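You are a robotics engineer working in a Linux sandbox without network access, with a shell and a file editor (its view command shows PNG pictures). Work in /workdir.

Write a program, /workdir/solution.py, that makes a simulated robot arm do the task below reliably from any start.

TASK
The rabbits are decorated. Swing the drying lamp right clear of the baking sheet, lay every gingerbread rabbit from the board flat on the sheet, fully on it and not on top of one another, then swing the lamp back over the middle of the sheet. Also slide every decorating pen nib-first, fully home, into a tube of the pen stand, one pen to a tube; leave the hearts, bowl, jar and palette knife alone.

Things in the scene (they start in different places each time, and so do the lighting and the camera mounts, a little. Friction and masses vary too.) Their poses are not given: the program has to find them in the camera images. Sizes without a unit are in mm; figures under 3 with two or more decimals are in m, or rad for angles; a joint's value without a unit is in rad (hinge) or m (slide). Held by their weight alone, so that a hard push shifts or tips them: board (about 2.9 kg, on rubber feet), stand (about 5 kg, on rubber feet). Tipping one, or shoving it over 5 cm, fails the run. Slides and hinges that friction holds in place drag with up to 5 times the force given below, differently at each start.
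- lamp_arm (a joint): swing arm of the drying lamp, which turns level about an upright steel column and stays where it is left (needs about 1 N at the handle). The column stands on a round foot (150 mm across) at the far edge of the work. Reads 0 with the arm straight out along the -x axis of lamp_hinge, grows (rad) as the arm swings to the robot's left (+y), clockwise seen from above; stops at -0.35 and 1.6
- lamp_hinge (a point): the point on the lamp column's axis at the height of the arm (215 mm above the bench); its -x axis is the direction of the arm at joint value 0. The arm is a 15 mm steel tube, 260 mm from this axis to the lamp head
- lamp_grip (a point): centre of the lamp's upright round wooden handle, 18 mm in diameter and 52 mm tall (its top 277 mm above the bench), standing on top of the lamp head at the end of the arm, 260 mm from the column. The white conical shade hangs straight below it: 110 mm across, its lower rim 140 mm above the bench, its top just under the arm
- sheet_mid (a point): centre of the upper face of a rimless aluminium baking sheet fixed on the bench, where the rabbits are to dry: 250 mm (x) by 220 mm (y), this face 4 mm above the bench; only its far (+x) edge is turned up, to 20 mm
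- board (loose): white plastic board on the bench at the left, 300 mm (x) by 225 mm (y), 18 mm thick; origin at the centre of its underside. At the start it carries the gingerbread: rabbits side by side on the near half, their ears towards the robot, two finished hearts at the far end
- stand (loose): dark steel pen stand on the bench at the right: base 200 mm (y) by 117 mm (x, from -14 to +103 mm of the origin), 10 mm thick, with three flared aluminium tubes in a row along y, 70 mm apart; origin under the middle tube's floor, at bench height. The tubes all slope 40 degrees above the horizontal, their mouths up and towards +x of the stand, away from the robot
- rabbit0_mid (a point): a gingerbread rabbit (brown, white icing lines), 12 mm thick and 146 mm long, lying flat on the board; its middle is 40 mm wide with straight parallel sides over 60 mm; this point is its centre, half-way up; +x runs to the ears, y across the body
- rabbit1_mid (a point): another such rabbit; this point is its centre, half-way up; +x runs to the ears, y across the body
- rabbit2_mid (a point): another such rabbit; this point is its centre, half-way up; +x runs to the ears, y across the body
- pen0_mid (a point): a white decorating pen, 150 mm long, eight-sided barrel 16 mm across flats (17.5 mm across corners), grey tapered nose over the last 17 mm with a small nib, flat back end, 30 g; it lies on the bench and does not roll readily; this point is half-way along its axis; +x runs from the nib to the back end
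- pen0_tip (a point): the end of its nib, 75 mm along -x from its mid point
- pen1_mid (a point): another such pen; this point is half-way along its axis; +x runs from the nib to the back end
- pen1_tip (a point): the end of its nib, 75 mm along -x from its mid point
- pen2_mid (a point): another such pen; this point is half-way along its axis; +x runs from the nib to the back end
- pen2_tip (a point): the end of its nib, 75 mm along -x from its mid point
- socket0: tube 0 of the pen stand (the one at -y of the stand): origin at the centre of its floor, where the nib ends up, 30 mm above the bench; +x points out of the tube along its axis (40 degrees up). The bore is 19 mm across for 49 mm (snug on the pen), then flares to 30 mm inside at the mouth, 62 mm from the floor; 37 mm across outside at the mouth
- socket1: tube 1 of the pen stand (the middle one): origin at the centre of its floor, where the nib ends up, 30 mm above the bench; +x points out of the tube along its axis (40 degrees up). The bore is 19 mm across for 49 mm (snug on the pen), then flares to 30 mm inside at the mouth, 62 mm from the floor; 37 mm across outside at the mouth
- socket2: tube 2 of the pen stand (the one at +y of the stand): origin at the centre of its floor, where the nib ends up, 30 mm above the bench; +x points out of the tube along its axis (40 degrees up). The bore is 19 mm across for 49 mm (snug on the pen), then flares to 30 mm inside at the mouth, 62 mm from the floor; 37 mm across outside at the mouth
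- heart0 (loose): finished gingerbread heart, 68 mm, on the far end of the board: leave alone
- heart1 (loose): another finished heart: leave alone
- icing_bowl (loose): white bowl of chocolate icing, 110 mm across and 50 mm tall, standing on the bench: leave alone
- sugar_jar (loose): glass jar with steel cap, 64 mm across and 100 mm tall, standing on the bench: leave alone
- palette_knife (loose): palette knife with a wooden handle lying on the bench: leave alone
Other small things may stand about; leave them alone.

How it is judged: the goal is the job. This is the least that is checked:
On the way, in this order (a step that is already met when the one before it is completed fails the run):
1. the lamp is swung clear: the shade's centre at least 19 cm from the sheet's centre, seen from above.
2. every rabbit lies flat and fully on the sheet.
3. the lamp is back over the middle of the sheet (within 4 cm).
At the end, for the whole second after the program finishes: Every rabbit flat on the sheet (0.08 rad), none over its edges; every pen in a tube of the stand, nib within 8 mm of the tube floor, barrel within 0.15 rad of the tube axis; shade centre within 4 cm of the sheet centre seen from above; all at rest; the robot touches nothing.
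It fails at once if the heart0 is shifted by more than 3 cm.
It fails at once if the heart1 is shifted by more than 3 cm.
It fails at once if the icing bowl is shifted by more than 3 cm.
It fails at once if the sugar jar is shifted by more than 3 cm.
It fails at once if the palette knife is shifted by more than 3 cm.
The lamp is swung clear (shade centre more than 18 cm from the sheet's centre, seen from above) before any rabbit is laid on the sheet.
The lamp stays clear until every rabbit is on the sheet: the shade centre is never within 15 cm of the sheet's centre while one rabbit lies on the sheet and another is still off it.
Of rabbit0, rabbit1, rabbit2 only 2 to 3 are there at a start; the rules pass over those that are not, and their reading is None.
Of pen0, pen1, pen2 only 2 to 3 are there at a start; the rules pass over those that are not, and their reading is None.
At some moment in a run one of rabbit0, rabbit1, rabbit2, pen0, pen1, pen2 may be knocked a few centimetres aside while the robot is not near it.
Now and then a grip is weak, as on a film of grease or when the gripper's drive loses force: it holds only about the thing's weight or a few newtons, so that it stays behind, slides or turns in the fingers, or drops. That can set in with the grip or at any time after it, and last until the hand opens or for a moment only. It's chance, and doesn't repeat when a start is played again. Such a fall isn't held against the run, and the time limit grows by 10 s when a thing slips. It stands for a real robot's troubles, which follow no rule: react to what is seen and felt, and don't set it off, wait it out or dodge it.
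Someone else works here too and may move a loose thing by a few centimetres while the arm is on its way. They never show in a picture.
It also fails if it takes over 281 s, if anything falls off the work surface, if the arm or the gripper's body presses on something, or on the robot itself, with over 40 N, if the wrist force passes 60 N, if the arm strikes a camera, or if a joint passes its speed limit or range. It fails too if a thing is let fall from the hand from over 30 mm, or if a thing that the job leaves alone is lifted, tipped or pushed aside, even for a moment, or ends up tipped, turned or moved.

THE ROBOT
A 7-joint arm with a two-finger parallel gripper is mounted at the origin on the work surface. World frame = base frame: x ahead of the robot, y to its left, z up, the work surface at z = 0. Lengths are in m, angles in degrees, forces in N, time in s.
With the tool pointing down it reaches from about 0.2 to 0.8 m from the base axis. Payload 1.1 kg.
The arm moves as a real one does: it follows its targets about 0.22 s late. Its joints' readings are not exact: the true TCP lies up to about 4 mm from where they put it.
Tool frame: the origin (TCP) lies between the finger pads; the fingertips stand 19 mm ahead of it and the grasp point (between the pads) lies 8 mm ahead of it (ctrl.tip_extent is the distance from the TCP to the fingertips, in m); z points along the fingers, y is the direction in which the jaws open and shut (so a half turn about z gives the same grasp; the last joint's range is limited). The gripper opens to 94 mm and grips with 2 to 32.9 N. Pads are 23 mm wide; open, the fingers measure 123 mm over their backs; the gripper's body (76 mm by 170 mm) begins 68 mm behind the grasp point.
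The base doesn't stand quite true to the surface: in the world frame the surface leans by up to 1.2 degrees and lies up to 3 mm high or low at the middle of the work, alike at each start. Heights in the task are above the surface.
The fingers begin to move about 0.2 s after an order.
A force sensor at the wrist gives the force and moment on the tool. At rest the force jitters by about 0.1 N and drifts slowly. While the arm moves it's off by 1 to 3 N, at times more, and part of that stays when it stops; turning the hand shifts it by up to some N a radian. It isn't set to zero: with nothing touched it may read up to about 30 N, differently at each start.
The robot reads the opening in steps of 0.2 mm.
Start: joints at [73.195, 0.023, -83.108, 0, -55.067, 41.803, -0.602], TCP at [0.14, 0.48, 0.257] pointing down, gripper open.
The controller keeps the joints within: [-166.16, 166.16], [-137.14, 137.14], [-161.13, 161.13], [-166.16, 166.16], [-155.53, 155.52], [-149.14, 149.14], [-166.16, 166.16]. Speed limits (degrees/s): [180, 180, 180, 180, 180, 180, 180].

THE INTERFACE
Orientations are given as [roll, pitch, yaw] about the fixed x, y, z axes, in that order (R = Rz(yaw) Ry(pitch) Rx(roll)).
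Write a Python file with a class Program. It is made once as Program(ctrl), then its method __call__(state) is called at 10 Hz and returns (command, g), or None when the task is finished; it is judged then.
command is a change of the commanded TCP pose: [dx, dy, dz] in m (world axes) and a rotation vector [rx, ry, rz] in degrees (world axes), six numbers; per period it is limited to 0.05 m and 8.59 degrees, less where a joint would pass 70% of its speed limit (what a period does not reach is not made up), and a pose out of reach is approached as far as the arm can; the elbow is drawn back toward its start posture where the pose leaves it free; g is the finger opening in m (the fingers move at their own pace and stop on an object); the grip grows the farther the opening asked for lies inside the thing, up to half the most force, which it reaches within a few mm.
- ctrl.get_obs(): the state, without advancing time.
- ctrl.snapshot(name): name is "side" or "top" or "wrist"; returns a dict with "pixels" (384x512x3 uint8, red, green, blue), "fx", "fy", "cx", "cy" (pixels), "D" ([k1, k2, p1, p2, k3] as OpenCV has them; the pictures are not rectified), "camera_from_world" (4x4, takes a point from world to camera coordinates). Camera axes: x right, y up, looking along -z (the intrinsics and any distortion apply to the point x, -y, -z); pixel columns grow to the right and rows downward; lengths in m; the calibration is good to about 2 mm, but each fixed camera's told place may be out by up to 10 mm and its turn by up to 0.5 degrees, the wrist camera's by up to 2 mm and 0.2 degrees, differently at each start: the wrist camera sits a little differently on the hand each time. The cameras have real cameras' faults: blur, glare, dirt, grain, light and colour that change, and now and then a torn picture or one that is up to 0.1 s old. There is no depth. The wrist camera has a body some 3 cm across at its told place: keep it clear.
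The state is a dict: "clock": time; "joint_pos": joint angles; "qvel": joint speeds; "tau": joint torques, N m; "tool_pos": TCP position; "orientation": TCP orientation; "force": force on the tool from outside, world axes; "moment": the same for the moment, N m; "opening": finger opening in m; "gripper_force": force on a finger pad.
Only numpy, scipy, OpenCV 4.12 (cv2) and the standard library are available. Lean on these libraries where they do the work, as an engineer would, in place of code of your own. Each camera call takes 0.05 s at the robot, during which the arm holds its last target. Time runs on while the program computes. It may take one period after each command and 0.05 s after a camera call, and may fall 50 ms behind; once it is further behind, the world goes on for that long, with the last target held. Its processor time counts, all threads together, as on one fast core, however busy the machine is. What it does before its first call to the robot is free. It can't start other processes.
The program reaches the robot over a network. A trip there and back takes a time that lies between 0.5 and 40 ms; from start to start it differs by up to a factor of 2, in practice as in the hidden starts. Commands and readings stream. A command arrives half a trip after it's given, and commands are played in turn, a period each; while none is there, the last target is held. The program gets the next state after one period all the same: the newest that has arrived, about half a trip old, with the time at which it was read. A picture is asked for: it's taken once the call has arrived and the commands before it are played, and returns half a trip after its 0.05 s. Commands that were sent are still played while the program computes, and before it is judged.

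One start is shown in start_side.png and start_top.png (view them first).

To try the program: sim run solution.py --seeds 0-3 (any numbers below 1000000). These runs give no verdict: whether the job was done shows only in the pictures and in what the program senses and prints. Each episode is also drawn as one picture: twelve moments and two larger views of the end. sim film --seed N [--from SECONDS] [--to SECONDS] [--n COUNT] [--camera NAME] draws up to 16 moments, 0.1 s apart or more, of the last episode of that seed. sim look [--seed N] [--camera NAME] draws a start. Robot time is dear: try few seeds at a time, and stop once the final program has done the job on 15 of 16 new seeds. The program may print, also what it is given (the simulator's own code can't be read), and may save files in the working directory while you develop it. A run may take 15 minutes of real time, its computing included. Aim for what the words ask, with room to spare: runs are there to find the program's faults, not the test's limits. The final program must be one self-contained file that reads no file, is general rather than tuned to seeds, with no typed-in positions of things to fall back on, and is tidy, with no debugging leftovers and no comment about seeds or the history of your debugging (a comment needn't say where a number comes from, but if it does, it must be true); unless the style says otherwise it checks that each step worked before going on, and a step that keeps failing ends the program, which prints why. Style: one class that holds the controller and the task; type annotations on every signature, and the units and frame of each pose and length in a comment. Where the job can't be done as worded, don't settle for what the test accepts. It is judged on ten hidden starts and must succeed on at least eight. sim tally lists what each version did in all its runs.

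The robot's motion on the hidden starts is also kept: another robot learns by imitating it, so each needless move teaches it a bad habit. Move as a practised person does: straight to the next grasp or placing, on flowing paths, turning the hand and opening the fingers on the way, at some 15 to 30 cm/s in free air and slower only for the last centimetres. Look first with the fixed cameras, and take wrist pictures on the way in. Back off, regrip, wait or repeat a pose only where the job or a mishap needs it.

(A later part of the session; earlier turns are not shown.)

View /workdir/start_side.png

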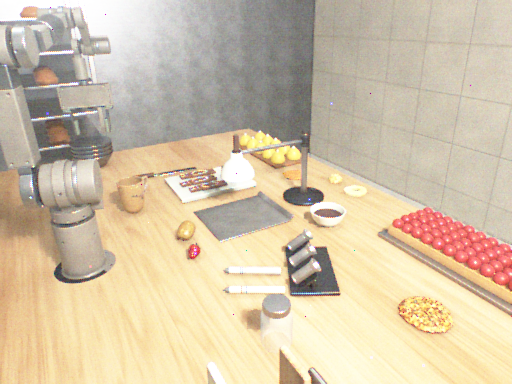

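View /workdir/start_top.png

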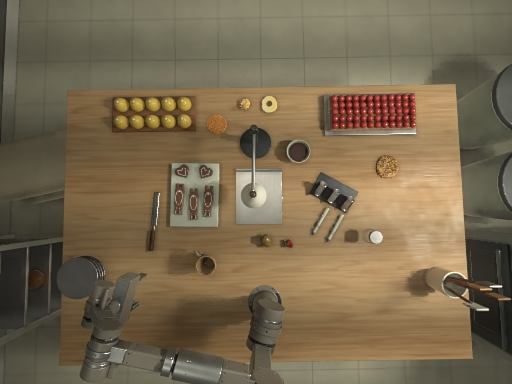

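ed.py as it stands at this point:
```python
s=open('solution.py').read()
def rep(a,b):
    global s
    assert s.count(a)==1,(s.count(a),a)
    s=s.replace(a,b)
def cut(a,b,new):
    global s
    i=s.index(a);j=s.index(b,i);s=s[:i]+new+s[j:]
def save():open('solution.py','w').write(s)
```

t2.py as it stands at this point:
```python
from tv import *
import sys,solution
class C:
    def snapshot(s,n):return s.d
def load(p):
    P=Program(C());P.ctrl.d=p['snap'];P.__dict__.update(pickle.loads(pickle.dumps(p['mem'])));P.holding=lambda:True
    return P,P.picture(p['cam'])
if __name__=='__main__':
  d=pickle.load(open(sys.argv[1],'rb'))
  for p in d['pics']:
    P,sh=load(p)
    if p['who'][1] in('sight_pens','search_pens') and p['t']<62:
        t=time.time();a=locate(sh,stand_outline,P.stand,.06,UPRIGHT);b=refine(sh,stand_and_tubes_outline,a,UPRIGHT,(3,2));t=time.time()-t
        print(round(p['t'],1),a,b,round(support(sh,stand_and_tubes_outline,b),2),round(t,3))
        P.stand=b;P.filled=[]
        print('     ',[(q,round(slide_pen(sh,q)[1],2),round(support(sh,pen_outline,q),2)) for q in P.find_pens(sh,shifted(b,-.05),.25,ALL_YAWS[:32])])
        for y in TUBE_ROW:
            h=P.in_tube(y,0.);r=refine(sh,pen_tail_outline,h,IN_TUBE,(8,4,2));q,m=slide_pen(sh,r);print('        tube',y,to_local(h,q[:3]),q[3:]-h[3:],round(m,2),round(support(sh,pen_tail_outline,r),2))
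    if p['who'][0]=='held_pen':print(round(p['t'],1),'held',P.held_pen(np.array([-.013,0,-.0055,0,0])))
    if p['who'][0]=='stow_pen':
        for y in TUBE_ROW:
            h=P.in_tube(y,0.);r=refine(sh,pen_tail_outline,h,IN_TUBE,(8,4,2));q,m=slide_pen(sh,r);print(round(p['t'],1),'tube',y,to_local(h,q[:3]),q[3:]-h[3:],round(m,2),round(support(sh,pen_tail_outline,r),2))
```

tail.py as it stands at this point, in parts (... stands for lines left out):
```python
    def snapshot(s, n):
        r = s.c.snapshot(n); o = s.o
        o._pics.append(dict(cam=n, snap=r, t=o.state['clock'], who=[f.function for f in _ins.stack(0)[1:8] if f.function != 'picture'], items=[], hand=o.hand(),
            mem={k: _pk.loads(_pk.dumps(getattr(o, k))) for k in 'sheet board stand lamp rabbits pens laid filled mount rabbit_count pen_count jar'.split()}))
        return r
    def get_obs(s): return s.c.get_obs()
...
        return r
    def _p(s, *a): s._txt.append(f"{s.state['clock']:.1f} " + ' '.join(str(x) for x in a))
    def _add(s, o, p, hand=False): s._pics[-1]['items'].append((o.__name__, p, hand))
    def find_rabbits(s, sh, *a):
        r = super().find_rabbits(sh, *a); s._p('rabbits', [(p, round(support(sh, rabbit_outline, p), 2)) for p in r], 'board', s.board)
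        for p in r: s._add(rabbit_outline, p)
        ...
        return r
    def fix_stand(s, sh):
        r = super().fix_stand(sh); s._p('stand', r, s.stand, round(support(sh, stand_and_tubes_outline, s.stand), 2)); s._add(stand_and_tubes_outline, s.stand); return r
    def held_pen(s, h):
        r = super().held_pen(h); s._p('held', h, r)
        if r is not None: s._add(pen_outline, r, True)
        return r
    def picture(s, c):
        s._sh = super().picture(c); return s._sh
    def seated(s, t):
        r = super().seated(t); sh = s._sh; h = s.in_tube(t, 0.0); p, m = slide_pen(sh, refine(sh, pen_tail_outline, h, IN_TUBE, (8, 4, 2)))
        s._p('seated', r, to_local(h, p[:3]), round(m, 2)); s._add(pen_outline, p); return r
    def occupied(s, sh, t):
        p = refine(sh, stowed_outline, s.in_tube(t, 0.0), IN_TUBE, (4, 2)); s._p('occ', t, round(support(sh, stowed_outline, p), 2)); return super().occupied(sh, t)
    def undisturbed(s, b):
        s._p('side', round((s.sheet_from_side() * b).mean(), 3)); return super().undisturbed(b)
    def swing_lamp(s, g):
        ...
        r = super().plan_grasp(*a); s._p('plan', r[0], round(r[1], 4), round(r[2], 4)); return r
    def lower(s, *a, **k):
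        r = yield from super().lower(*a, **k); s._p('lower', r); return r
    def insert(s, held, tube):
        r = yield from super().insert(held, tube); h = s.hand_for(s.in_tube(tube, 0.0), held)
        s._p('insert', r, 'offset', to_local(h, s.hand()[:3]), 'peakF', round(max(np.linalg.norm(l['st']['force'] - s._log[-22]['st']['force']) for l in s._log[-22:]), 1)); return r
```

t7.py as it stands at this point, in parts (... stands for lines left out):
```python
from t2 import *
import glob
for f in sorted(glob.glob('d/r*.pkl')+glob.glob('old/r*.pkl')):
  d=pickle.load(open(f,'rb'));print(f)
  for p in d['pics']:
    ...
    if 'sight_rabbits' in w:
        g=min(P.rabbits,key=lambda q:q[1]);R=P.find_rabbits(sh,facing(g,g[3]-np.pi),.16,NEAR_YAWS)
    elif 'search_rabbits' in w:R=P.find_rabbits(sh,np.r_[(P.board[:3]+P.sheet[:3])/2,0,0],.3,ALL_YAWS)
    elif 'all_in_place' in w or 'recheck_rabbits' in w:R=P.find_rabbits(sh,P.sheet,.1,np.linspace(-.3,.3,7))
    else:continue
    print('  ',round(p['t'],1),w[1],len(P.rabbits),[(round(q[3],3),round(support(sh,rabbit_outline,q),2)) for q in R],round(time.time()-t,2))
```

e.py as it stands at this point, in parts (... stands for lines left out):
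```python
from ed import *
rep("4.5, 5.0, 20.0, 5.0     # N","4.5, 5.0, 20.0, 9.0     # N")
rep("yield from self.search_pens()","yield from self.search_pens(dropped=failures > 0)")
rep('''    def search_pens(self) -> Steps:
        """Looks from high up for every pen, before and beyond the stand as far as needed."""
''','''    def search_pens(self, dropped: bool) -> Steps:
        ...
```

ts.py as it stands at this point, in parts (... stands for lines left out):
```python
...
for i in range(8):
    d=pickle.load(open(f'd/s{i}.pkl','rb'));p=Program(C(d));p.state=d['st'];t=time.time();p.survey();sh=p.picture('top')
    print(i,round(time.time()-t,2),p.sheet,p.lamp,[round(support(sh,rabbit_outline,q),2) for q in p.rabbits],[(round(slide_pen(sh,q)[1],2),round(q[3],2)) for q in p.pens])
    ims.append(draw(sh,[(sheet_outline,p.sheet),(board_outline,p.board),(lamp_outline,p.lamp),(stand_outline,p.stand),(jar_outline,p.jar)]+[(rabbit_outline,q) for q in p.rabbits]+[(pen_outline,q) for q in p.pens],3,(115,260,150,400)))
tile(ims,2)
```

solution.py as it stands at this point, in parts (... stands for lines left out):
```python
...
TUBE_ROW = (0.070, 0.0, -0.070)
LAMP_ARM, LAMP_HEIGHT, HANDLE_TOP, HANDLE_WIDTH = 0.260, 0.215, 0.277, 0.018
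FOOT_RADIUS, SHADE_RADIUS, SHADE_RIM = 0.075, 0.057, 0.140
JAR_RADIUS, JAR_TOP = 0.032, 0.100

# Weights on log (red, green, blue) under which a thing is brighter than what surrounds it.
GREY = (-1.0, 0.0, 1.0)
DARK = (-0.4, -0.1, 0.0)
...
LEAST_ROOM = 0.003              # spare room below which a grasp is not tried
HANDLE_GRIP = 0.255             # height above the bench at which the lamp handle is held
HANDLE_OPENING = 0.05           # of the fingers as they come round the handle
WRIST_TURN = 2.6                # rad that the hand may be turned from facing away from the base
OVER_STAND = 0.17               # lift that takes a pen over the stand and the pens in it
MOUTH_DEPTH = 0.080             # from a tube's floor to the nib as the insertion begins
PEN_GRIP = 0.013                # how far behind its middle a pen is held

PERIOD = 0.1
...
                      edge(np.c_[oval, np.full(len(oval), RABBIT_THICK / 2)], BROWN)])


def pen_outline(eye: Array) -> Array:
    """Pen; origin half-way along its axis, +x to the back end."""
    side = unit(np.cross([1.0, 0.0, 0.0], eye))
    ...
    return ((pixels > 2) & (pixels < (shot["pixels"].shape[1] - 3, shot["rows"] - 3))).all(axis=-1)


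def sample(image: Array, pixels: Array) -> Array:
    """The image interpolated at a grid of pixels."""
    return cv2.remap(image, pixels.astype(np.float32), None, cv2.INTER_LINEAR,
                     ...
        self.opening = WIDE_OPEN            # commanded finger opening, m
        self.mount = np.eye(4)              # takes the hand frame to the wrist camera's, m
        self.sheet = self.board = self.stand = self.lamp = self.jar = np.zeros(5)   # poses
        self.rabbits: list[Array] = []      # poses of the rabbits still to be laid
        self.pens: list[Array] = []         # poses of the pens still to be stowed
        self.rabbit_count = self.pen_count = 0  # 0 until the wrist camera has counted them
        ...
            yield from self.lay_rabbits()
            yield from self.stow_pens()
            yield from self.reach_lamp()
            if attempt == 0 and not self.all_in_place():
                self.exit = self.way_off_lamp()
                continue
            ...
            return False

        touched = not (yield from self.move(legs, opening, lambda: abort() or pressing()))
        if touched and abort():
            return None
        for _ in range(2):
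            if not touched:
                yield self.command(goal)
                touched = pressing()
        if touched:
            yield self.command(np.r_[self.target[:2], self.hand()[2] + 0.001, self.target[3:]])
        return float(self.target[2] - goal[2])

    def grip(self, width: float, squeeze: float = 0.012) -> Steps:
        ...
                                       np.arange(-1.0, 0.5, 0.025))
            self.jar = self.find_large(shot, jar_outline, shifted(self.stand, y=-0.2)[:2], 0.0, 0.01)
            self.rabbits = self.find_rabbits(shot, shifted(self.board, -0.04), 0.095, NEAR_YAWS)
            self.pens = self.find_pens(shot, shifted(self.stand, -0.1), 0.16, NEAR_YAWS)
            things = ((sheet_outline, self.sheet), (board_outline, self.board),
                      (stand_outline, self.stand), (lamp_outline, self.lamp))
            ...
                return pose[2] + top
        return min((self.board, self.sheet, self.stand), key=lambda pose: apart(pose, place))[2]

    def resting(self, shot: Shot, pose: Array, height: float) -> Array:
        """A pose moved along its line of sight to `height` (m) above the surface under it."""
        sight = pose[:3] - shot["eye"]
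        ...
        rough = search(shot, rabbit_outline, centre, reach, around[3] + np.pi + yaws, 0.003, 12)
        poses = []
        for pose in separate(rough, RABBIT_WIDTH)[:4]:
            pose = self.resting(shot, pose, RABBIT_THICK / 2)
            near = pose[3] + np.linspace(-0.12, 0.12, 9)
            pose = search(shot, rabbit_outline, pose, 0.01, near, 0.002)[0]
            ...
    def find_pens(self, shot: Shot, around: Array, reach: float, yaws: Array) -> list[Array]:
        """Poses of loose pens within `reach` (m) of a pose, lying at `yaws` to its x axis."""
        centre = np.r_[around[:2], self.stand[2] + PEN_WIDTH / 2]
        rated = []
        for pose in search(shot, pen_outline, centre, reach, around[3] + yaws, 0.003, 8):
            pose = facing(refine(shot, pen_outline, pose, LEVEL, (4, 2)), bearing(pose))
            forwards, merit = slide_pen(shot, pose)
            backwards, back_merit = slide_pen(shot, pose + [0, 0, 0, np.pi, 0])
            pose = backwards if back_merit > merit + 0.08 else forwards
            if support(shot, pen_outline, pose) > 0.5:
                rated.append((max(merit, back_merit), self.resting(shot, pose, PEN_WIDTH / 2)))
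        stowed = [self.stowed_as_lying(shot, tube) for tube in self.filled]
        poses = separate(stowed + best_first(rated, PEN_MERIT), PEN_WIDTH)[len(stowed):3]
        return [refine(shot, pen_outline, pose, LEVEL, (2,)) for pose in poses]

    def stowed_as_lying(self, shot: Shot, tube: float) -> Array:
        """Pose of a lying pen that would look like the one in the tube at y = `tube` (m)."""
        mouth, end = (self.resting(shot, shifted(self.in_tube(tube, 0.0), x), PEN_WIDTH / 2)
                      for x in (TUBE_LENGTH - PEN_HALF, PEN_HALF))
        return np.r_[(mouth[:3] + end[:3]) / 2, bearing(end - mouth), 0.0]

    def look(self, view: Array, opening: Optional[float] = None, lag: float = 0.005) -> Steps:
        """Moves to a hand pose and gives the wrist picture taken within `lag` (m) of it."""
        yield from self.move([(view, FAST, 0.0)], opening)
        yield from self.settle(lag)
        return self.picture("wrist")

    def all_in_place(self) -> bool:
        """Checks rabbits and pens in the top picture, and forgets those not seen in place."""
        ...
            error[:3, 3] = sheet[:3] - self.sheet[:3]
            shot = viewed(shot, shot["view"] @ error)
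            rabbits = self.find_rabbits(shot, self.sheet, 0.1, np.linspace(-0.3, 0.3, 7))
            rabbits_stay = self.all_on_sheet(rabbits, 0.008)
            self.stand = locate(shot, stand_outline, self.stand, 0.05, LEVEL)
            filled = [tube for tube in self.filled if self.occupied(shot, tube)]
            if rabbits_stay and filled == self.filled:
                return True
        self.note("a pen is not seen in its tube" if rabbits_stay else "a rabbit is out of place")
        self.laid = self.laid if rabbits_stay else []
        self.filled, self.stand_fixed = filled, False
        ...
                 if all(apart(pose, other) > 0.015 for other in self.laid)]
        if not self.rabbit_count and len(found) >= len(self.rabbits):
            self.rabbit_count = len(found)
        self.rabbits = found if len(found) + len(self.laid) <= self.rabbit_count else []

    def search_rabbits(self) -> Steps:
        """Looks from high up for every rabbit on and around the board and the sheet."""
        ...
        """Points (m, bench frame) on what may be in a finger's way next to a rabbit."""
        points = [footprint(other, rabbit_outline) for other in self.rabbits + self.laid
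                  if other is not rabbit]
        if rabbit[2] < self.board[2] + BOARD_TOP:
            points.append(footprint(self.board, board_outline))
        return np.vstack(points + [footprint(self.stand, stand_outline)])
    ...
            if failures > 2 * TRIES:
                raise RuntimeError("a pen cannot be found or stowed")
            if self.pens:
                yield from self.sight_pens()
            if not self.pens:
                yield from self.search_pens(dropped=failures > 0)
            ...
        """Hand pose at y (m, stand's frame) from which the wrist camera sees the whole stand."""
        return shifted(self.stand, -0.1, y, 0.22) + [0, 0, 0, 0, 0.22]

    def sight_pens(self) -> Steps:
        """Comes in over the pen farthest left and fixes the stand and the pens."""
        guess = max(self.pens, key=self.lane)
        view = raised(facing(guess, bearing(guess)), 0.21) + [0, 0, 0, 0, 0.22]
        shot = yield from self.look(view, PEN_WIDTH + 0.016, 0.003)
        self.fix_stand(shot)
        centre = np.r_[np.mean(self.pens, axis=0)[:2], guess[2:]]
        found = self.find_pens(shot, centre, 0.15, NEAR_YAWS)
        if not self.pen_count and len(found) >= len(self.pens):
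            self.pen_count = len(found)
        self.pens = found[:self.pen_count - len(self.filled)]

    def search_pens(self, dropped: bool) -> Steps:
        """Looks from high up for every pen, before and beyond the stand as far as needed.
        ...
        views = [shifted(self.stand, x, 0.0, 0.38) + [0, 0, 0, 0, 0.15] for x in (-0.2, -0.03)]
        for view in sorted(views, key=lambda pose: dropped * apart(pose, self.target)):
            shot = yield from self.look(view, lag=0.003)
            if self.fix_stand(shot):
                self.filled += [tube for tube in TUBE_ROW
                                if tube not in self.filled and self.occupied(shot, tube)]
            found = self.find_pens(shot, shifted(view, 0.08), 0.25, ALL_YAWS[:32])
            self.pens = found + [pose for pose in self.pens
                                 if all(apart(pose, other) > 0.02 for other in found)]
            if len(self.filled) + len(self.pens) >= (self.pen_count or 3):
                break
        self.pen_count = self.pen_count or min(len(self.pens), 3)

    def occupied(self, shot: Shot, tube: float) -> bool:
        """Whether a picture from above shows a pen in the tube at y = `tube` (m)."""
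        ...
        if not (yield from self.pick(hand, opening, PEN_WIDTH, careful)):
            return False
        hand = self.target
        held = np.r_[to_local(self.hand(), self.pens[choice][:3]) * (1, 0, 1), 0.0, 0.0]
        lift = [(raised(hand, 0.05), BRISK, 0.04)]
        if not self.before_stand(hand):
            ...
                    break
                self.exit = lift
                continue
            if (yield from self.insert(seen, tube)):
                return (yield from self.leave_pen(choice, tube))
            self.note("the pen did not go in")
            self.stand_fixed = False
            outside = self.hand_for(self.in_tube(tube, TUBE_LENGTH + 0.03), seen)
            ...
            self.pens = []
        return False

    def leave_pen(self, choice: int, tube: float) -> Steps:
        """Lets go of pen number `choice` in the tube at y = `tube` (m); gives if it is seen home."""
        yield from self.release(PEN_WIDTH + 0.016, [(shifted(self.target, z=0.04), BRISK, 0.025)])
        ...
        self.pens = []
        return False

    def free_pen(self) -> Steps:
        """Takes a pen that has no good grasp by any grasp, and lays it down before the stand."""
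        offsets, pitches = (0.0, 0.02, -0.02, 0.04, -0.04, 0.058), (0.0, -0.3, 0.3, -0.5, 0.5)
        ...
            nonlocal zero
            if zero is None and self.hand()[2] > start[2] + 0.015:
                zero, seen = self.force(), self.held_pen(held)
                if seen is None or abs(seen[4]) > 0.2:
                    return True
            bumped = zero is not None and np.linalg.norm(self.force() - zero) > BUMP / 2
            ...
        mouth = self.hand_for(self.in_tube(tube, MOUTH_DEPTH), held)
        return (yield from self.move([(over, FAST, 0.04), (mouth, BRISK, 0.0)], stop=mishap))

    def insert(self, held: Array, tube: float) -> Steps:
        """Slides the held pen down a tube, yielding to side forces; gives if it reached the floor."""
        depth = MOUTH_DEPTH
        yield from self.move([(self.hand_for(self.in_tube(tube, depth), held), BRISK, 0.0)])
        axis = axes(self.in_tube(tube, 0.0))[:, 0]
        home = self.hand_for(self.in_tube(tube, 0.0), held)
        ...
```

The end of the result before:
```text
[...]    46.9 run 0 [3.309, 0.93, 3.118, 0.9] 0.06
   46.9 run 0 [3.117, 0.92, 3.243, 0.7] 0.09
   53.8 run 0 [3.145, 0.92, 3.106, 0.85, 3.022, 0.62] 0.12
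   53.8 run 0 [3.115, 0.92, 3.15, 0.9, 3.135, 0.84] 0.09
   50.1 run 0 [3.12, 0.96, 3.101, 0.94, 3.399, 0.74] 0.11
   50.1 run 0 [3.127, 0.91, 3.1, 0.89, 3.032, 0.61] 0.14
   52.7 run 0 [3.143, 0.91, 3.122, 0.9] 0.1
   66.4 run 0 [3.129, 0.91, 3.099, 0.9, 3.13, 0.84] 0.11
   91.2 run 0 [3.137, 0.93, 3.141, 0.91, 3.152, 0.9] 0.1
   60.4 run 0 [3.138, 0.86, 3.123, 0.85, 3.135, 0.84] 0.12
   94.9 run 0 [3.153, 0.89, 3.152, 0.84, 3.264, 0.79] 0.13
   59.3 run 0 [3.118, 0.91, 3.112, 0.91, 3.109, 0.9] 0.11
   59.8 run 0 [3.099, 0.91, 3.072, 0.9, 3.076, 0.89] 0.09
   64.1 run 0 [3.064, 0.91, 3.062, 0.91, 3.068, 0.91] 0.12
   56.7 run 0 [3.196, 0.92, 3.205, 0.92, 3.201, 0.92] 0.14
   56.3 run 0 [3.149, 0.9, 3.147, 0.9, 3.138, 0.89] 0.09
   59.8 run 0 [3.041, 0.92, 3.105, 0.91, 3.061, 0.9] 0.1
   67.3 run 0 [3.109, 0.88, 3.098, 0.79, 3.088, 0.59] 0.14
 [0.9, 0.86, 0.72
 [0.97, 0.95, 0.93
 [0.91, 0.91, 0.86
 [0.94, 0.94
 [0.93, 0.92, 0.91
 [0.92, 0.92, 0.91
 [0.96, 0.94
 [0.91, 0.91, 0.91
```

```bash
cd /workdir && cat > e.py <<'E'
from ed import *
# ---- how far out a pen is
cut('    def occupied(','    def held_pen(','''    def depth_from_above(self, shot: Shot, tube: float) -> float:
        """How far (m) from home a picture from above shows a pen in the tube at y = `tube` (m).

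        Infinite if the tube is empty. A pen that lies behind the tube ends too far out to count.
        """
        pen = refine(shot, stowed_outline, self.in_tube(tube, 0.0), IN_TUBE, (4, 2))
        eye = to_local(pen, shot["eye"]) - (PEN_HALF, 0.0, 0.0)
        rim = PEN_RADIUS * abs(eye[0]) / np.linalg.norm(eye[1:])    # how far the end's rim looms
        depths = np.arange(-0.02, 0.0505, 0.001)
        lanes = [[(PEN_HALF + rim + depth, y, 0.0) for depth in depths] for y in (-0.002, 0.0, 0.002)]
        white = (sample(shot["log"], project(shot, to_bench(pen, lanes))) @ WHITE).mean(axis=0)
        fall = np.convolve(white, np.r_[-np.ones(10), 0.0, np.ones(10)] / 10, "valid")
        if support(shot, stowed_outline, pen) < 0.65 or fall.max() < 0.15:
            return np.inf
        return float(depths[10 + np.argmax(fall)])

    def depth_close_by(self, tube: float) -> float:
        """How far (m) from home the pen between the fingers is in the tube at y = `tube` (m).

        Infinite if the wrist camera shows no pen there.
        """
        depth, home = np.inf, self.in_tube(tube, 0.0)
        for _ in range(3):
            shot = self.picture("wrist")
            pen, merit = slide_pen(shot, refine(shot, pen_tail_outline, home, IN_TUBE, (8, 4, 2)))
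            seen = float(to_local(home, pen[:3])[0])
            if merit > 0.3 and -HOME_DEPTH < seen < 0.04:
                depth = min(depth, seen)
            if depth < HOME_DEPTH:
                break
        return depth

''')
rep("PEN_GRIP = 0.013 ","HOME_DEPTH = 0.009              # up to here a pen counts as home; one that is reads about 0.004\nPEN_GRIP = 0.013 ")
rep("if self.occupied(shot, tube)]\n            if rabbits_stay","if self.depth_from_above(shot, tube) < HOME_DEPTH]\n            if rabbits_stay")
rep("self.all_on_sheet(rabbits, 0.008)","self.all_on_sheet(rabbits, 0.012)")
rep('"a pen is not seen in its tube"','"a pen is not seen home in its tube"')
rep('''            if self.fix_stand(shot):
                self.filled += [tube for tube in TUBE_ROW
                                if tube not in self.filled and self.occupied(shot, tube)]
''','''            if self.fix_stand(shot):
                for tube in [tube for tube in TUBE_ROW if tube not in self.filled]:
                    depth = self.depth_from_above(shot, tube)
                    if depth < HOME_DEPTH:
                        self.filled.append(tube)
                    elif depth < np.inf:
                        if (yield from self.push_home(tube, depth)):
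                            yield from self.leave_pen(tube)
                        return
''')
cut('    def leave_pen(','    def free_pen(','''    def leave_pen(self, tube: float) -> Steps:
        """Lets go of the pen in the tube at y = `tube` (m); gives whether it is seen home."""
        for _ in range(TRIES):
            yield from self.release(PEN_OPENING, [(shifted(self.target, z=0.04), BRISK, 0.025)])
            yield from self.wait(1)
            depth = self.depth_close_by(tube)
            if depth < HOME_DEPTH:
                self.filled.append(tube)
                return True
            if depth == np.inf or not (yield from self.push_home(tube, depth)):
                break
        self.note("the pen is not seen home")
        self.pens = []
        return False

    def push_home(self, tube: float, depth: float) -> Steps:
        """Grips a pen that is `depth` (m) from home in the tube at y = `tube` (m) and slides it in.

        Gives whether the fingers hold it in the end.
        """
        self.note("pushing a pen the rest of the way home")
        held = np.array([-PEN_GRIP, 0.0, -0.006, 0.0, 0.0])
        hand = self.hand_for(self.in_tube(tube, depth), held)
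        legs = [(hand, 2 * SLOW, 0.0)]
        if np.linalg.norm(hand[:3] - self.target[:3]) > 0.06:
            legs = [(shifted(hand, z=0.07), FAST, 0.02), (shifted(hand, z=0.025), BRISK, 0.0)] + legs
        self.exit = []
        short = yield from self.lower(legs, PEN_OPENING)
        if short < 0.007 and (yield from self.grip(PEN_WIDTH)):
            yield from self.insert(held, tube, depth)
            return True
        yield from self.release(PEN_OPENING, [(shifted(self.target, z=0.04), BRISK, 0.025)])
        return False

''')
rep('''            if (yield from self.insert(seen, tube)):
                return (yield from self.leave_pen(choice, tube))
''','''            if (yield from self.insert(seen, tube, MOUTH_DEPTH)):
                del self.pens[choice]
                return (yield from self.leave_pen(tube))
''')
rep('''    def insert(self, held: Array, tube: float) -> Steps:
        """Slides the held pen down a tube, yielding to side forces; gives if it reached the floor."""
        depth = MOUTH_DEPTH
''','''    def insert(self, held: Array, tube: float, depth: float) -> Steps:
        """Slides the held pen home from `depth` (m), yielding to side forces; gives if it went in."""
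''')
rep("yield from self.look(view, PEN_WIDTH + 0.016, 0.003)","yield from self.look(view, PEN_OPENING, 0.003)")
rep("WRIST_TURN = 2.6 ","PEN_OPENING = 0.032             # of the fingers as they come round a pen or leave it\nWRIST_TURN = 2.6 ")
# ---- pens: candidates and lie
cut('''        rated = []
        for pose in search(shot, pen_outline''','    def stowed_as_lying','''        rated = []
        for pose in search(shot, pen_outline, centre, reach, around[3] + yaws, 0.003, 14):
            sure = separate(best_first(rated, 0.9), PEN_WIDTH)
            if len(separate(sure + [pose], PEN_WIDTH)) == len(sure):
                continue
            pose = facing(refine(shot, pen_outline, pose, LEVEL, (4, 2)), bearing(pose))
            forwards, merit = slide_pen(shot, pose)
            backwards, back_merit = slide_pen(shot, pose + [0, 0, 0, np.pi, 0])
            pose = backwards if back_merit > merit + 0.08 else forwards
            if support(shot, pen_outline, pose) > 0.5:
                rated.append((max(merit, back_merit), pose))
        stowed = [self.stowed_as_lying(shot, tube) for tube in self.filled]
        poses = separate(stowed + best_first(rated, PEN_MERIT), PEN_WIDTH)[len(stowed):3]
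        return [refine(shot, pen_outline, self.lying(shot, pose), LEVEL, (4, 2)) for pose in poses]

    def lying(self, shot: Shot, pen: Array) -> Array:
        """A level pen's pose, moved along its line of sight and tilted to lie on what is under it."""
        along, slopes = np.linspace(PEN_NECK, PEN_HALF, 20), np.linspace(-0.3, 0.3, 61)
        floors = [self.floor(shifted(pen, x)) for x in along]
        middles = (floors - np.outer(slopes, along)).max(axis=1)
        best = np.argmin(middles + 0.005 * np.abs(slopes))
        return np.r_[along_sight(shot, pen, middles[best] + PEN_RADIUS)[:4], np.arctan(slopes[best])]

''')
cut('    def resting(','    def find_rabbits(','')
rep("pose = self.resting(shot, pose, RABBIT_THICK / 2)","pose = along_sight(shot, pose, self.floor(pose) + RABBIT_THICK / 2)")
rep("(self.resting(shot, shifted(self.in_tube(tube, 0.0), x), PEN_WIDTH / 2)","(along_sight(shot, shifted(self.in_tube(tube, 0.0), x), self.stand[2] + PEN_RADIUS)")
rep('''def sample(image''','''def along_sight(shot: Shot, pose: Array, height: float) -> Array:
    """A pose moved along its line of sight to `height` (m, bench frame)."""
    sight = pose[:3] - shot["eye"]
    return np.r_[pose[:3] + sight * (height - pose[2]) / sight[2], pose[3:]]


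def unseen(shot: Shot, poses: list[Array], found: list[Array]) -> list[Array]:
    """The poses whose middles are not well inside the picture and that match none `found` in it."""
    cross = 0.02 * np.array([(1, 0, 0), (-1, 0, 0), (0, 1, 0), (0, -1, 0)])
    return [pose for pose in poses if not visible(shot, project(shot, to_bench(pose, cross))).all()
            and all(apart(pose, other) > 0.03 for other in found)]


def sample(image''')
rep('''        self.rabbits = found if len(found) + len(self.laid) <= self.rabbit_count else []
''','''        left = self.rabbit_count - len(self.laid)
        self.rabbits = (found + unseen(shot, self.rabbits, found))[:left] if 0 < len(found) <= left else []
''')
rep('''        centre = np.r_[np.mean(self.pens, axis=0)[:2], guess[2:]]
        found = self.find_pens(shot, centre, 0.15, NEAR_YAWS)
''','''        close = [pose for pose in self.pens if apart(pose, guess) < 0.2]
        found = self.find_pens(shot, np.r_[np.mean(close, axis=0)[:2], guess[2:]], 0.15, NEAR_YAWS)
''')
rep('''        self.pens = found[:self.pen_count - len(self.filled)]
''','''        left = self.pen_count - len(self.filled)
        self.pens = (found + unseen(shot, self.pens, found))[:left] if found else []
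''')
rep('''        held = np.r_[to_local(self.hand(), self.pens[choice][:3]) * (1, 0, 1), 0.0, 0.0]''','''        pen = self.pens[choice]
        held = np.r_[to_local(self.hand(), pen[:3]) * (1, 0, 1), 0.0, pen[4]]''')
rep("if seen is None or abs(seen[4]) > 0.2:","if seen is None or abs(seen[4] - held[4]) > 0.2:")
# ---- abort while descending
rep('''        if touched and abort():
            return None
        for _ in range(2):''','''        aborted = touched and abort()
        for _ in range(2):''')
rep('''        if touched:
            yield self.command(np.r_[self.target[:2], self.hand()[2] + 0.001, self.target[3:]])
        return float(self.target[2] - goal[2])''','''        if touched:
            yield self.command(np.r_[self.target[:2], self.hand()[2] + 0.001, self.target[3:]])
        return None if aborted else float(self.target[2] - goal[2])''')
# ---- hearts
rep("JAR_RADIUS, JAR_TOP = 0.032, 0.100\n","JAR_RADIUS, JAR_TOP = 0.032, 0.100\nHEART_RADIUS = 0.034\n")
rep('''def pen_outline''','''def heart_outline(eye: Array) -> Array:
    """A circle that stands in for a heart; origin at its centre."""
    return ring([0.0, 0.0, 0.0], HEART_RADIUS, BROWN)


def pen_outline''')
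rep('''            self.pens = self.find_pens(shot, shifted(self.stand, -0.1)''','''            far_end = [shifted(self.board, 0.105, y, BOARD_TOP + RABBIT_THICK) for y in (-0.055, 0.055)]
            self.hearts = [to_local(self.board, search(shot, heart_outline, spot, 0.02, np.zeros(1), 0.003)[0][:3])
                           for spot in far_end]
            self.pens = self.find_pens(shot, shifted(self.stand, -0.1)''')
rep('''        self.rabbits: list[Array] = [] ''','''        self.hearts: list[Array] = []       # centres of the hearts, m in the board's frame
        self.rabbits: list[Array] = [] ''')
rep('''        if rabbit[2] < self.board[2] + BOARD_TOP:''','''        points += [footprint(shifted(self.board, *centre), heart_outline) for centre in self.hearts]
        if rabbit[2] < self.board[2] + BOARD_TOP:''')
save()
E
python3 e.py
python3 - <<'E'
s=open('/workdir/tail.py').read()
i=s.index('    def seated');j=s.index('    def undisturbed')
s=s[:i]+'''    def depth_close_by(s, t):
        r = super().depth_close_by(t); s._p('seated', round(r, 4)); return r
    def depth_from_above(s, sh, t):
        r = super().depth_from_above(sh, t); s._p('occ', t, round(r, 4)); return r
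'''+s[j:]
s=s.replace("def insert(s, held, tube):","def insert(s, held, tube, d):").replace("super().insert(held, tube)","super().insert(held, tube, d)").replace("pen_count jar","pen_count jar hearts")
open('/workdir/tail.py','w').write(s)
E
cat > t14.py <<'E'
from t2 import *
import glob
for f in sorted(glob.glob('d/r*.pkl')+glob.glob('old/r*.pkl')):
  d=pickle.load(open(f,'rb'));print(f)
  for p in d['pics']:
    w=p['who'][:2];P,sh=load(p)
    if 'all_in_place' in w or 'recheck_rabbits' in w:
        sheet=locate(sh,sheet_outline,P.sheet,.03,LEVEL);e=np.eye(4);e[:3,3]=sheet[:3]-P.sheet[:3];sh=viewed(sh,sh['view']@e);P.stand=locate(sh,stand_outline,P.stand,.05,LEVEL)
        print('  top',round(p['t'],1),P.filled,[round(P.depth_from_above(sh,y),3) for y in TUBE_ROW])
    elif 'search_pens' in w:
        t=time.time();ok=P.fix_stand(sh);print('  search',round(p['t'],1),ok,P.filled,[round(P.depth_from_above(sh,y),3) for y in TUBE_ROW] if ok else '',[q.round(3) for q in P.find_pens(sh,shifted(facing(p['hand'],P.stand[3]),.08),.25,ALL_YAWS[:32])],round(time.time()-t,2))
    elif 'sight_pens' in w:
        t=time.time();P.fix_stand(sh);g=max(P.pens,key=P.lane);c=np.r_[np.mean([q for q in P.pens if apart(q,g)<.2],axis=0)[:2],g[2:]];R=P.find_pens(sh,c,.15,NEAR_YAWS);print('  sight',round(p['t'],1),len(P.pens),len(R),[round(q[4],2) for q in R],round(time.time()-t,2),end=';')
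E
python3 t14.py | sed 's/np.float64//g;s/array//g'; sed -i 's/+\[(rabbit_outline,q) for q in p.rabbits\]/+[(heart_outline,shifted(p.board,*c)) for c in p.hearts]+[(rabbit_outline,q) for q in p.rabbits]/' ts.py; python3 ts.py | sed 's/np.float64//g' | cut -d']' -f3-
```

View /workdir/d/a.png

```text
d/r10748_22344.pkl
  sight 22.4 2 2 [(0.0), (0.0)] 0.27;  sight 31.5 1 1 [(0.0)] 0.26;  sight 36.0 1 1 [(0.0)] 0.25;  top 46.9 [0.07, -0.07] [inf, inf, 0.006]
  top 46.9 [0.07, -0.07] [inf, inf, 0.006]
d/r15199_22479.pkl
  sight 34.1 2 2 [(0.0), (0.0)] 0.26;  sight 43.1 1 1 [(0.0)] 0.29;  top 53.8 [0.0, -0.07] [inf, 0.003, 0.004]
  top 53.8 [0.0, -0.07] [inf, 0.004, 0.004]
d/r15199_22950.pkl
  sight 30.3 2 2 [(0.0), (0.0)] 0.27;  sight 39.2 1 1 [(0.0)] 0.26;  top 50.1 [0.0, -0.07] [inf, 0.003, 0.003]
  top 50.1 [0.0, -0.07] [inf, 0.003, 0.003]
d/r20329_22376.pkl
  sight 24.0 3 3 [(0.0), (0.0), (0.0)] 0.24;  sight 32.9 2 2 [(0.0), (0.0)] 0.27;  sight 41.9 1 1 [(0.0)] 0.24;  top 52.7 [0.07, 0.0, -0.07] [0.001, 0.002, 0.002]
d/r21874_23310.pkl
  sight 34.1 3 3 [(0.0), (0.0), (0.0)] 0.23;  sight 43.0 2 1 [(0.0)] 0.27;  search 52.4 True [0.07, -0.07] [0.0, inf, 0.0] [] 0.42
  search 54.0 False [0.07, -0.07]  [([ 0.301, -0.191,  0.008, -0.813,  0.   ])] 0.41
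  sight 55.6 1 1 [(0.0)] 0.26;  top 66.4 [0.07, -0.07, 0.0] [0.001, 0.001, 0.001]
d/r25116_23650.pkl
  sight 48.4 3 3 [(0.0), (0.0), (0.0)] 0.21;  search 50.0 False []  [([ 0.384, -0.178,  0.008, -0.424,  0.   ]), ([ 0.35 , -0.242,  0.008, -0.666,  0.   ]), ([ 0.305, -0.307,  0.008, -0.384,  0.   ])] 0.39
  sight 51.8 3 3 [(0.0), (0.0), (0.0)] 0.19;  search 57.4 True [] [inf, inf, inf] [([ 0.41 , -0.145,  0.009, -0.301,  0.   ]), ([ 0.351, -0.241,  0.009, -0.663,  0.   ]), ([ 0.306, -0.306,  0.009, -0.387,  0.   ])] 0.4
  search 59.0 False []  [([ 0.41 , -0.145,  0.009, -0.304,  0.   ]), ([ 0.35 , -0.242,  0.009, -0.665,  0.   ]), ([ 0.305, -0.307,  0.009, -0.385,  0.   ])] 0.38
  sight 60.8 3 2 [(0.0), (0.0)] 0.29;  sight 70.5 1 2 [(0.0), (0.0)] 0.22;  search 77.8 True [0.07] [-0.001, inf, inf] [([ 0.306, -0.306,  0.009, -0.386,  0.   ]), ([ 0.569, -0.359,  0.015, -0.542, -0.08 ])] 0.49
  sight 79.5 1 1 [(0.0)] 0.27;  top 91.2 [0.07, 0.0, -0.07] [0.0, inf, -0.003]
d/r33660_23274.pkl
  sight 31.0 3 3 [(0.0), (0.0), (0.0)] 0.24;  sight 40.3 2 2 [(0.0), (0.0)] 0.27;  sight 49.2 1 1 [(0.0)] 0.25;  top 60.4 [0.07, 0.0, -0.07] [0.002, 0.003, 0.002]
d/r33774_23489.pkl
d/r39798_23662.pkl
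  sight 48.8 3 3 [(0.0), (0.0), (0.0)] 0.18;  search 56.7 True [] [inf, inf, inf] [([ 0.333, -0.339,  0.008, -0.318,  0.   ]), ([ 0.362, -0.268,  0.008, -0.464,  0.   ]), ([ 0.658, -0.326,  0.008, -0.444,  0.   ])] 0.39
  search 58.3 False []  [([ 0.362, -0.269,  0.008, -0.467,  0.   ]), ([ 0.333, -0.339,  0.008, -0.319,  0.   ])] 0.38
  sight 60.8 3 1 [(0.0)] 0.29;  search 72.3 False [0.07]  [([ 0.333, -0.339,  0.008, -0.32 ,  0.   ]), ([ 0.362, -0.269,  0.008, -0.469,  0.   ])] 0.38
  sight 74.1 2 2 [(0.0), (0.0)] 0.27;  search 81.4 True [0.07] [0.0, inf, inf] [([ 0.333, -0.339,  0.008, -0.32 ,  0.   ]), ([ 0.592, -0.372,  0.015, -0.468, -0.08 ])] 0.43
  sight 83.2 1 1 [(0.0)] 0.25;  top 94.9 [0.07, 0.0, -0.07] [0.001, inf, 0.0]
d/r477_23287.pkl
  sight 30.0 3 3 [(0.0), (0.0), (0.0)] 0.24;  sight 39.1 2 2 [(0.0), (0.0)] 0.27;  sight 48.4 1 1 [(0.0)] 0.25;  top 59.3 [0.07, 0.0, -0.07] [0.005, 0.004, inf]
d/r61101_23270.pkl
  sight 30.7 3 3 [(0.0), (0.0), (0.0)] 0.21;  sight 39.6 2 2 [(0.0), (0.0)] 0.24;  sight 48.6 1 1 [(0.0)] 0.24;  top 59.8 [0.07, 0.0, -0.07] [0.003, 0.003, 0.003]
d/r7003_22409.pkl
  sight 30.9 3 3 [(0.0), (0.0), (0.0)] 0.23;  sight 39.8 2 2 [(0.0), (0.0)] 0.26;  sight 44.4 2 2 [(0.0), (0.0)] 0.19;  sight 53.4 1 1 [(0.0)] 0.26;  top 64.1 [0.07, 0.0, -0.07] [-0.002, 0.0, 0.001]
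old/r2084_21801.pkl
  sight 31.3 3 3 [(0.0), (0.0), (0.0)] 0.24;  sight 40.3 2 2 [(0.0), (0.0)] 0.31;  sight 49.5 1 1 [(0.0)] 0.27;  top 56.7 [0.07, 0.0, -0.07] [0.0, 0.0, 0.0]
old/r3297_21363.pkl
  sight 31.5 3 3 [(0.0), (0.0), (0.0)] 0.3;  sight 36.4 3 2 [(0.0), (0.0)] 0.31;  sight 46.0 1 1 [(0.0)] 0.31;  search 55.4 True [0.0, -0.07] [inf, 0.003, 0.003] [] 0.45
  sight 57.5 3 0 [] 0.3;  search 59.4 True [] [inf, 0.003, 0.002] [([ 0.381, -0.121,  0.009, -0.513,  0.03 ])] 0.47
  sight 61.5 3 0 [] 0.29;  search 63.4 True [] [inf, 0.003, 0.002] [([ 0.382, -0.121,  0.01 , -0.525,  0.04 ]), ([ 0.527, -0.352,  0.021, -0.651,  0.   ])] 0.51
  sight 65.5 2 0 [] 0.29;  search 67.4 True [0.0] [inf, 0.003, 0.002] [([ 0.381, -0.121,  0.009, -0.512,  0.02 ])] 0.49
  sight 69.6 3 0 [] 0.3;  search 71.5 True [] [inf, 0.003, 0.002] [([ 0.382, -0.121,  0.011, -0.527,  0.05 ]), ([ 0.527, -0.352,  0.022, -0.647,  0.   ])] 0.46
  sight 73.7 3 0 [] 0.31;  search 75.5 True [] [inf, inf, 0.002] [([ 0.382, -0.121,  0.01 , -0.526,  0.04 ])] 0.47
  sight 77.5 2 2 [(0.0), (0.0)] 0.26;  sight 77.5 2 2 [(0.0), (0.0)] 0.27;  sight 80.6 2 2 [(0.0), (0.0)] 0.32;  sight 80.6 2 2 [(0.0), (0.0)] 0.34;  sight 83.6 2 2 [(0.0), (0.0)] 0.32;old/r3297_21807.pkl
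  sight 31.4 3 3 [(0.0), (0.0), (0.0)] 0.3;  sight 40.4 2 2 [(0.0), (0.0)] 0.28;  sight 49.3 1 1 [(0.0)] 0.31;  top 56.3 [0.07, 0.0, -0.07] [0.006, 0.005, 0.004]
old/r42756_21786.pkl
  sight 30.9 2 2 [(0.0), (0.0)] 0.27;  sight 36.7 2 2 [(0.0), (0.0)] 0.27;  sight 47.0 1 1 [(0.0)] 0.3;  sight 52.9 1 1 [(0.0)] 0.29;  top 59.8 [0.0, -0.07] [inf, 0.003, 0.005]
old/r8704_21809.pkl
  sight 30.8 2 2 [(0.0), (0.0)] 0.32;  sight 50.6 2 2 [(0.0), (0.0)] 0.32;  sight 60.0 1 1 [(0.0)] 0.3;  top 67.3 [0.0, -0.07] [inf, 0.005, 0.006]
 [0.9, 0.86, 0.72] [(0.85, (-0.68)), (0.84, (-0.53))]
 [0.97, 0.95, 0.93] [(0.84, (-0.5)), (0.83, (-0.51)), (0.83, (-0.8))]
 [0.91, 0.91, 0.86] [(0.85, (-0.82)), (0.84, (-0.44)), (0.82, (-0.85))]
 [0.94, 0.94] [(0.86, (-0.66)), (0.85, (-0.89)), (0.85, (-0.37))]
 [0.93, 0.92, 0.91] [(0.85, (-0.57)), (0.84, (-0.73))]
 [0.92, 0.92, 0.91] [(0.83, (-0.66)), (0.83, (-0.61)), (0.81, (-0.32))]
 [0.96, 0.94] [(0.85, (-0.73)), (0.85, (-0.48))]
 [0.91, 0.91, 0.91] [(0.86, (-0.44)), (0.85, (-0.62))]
```

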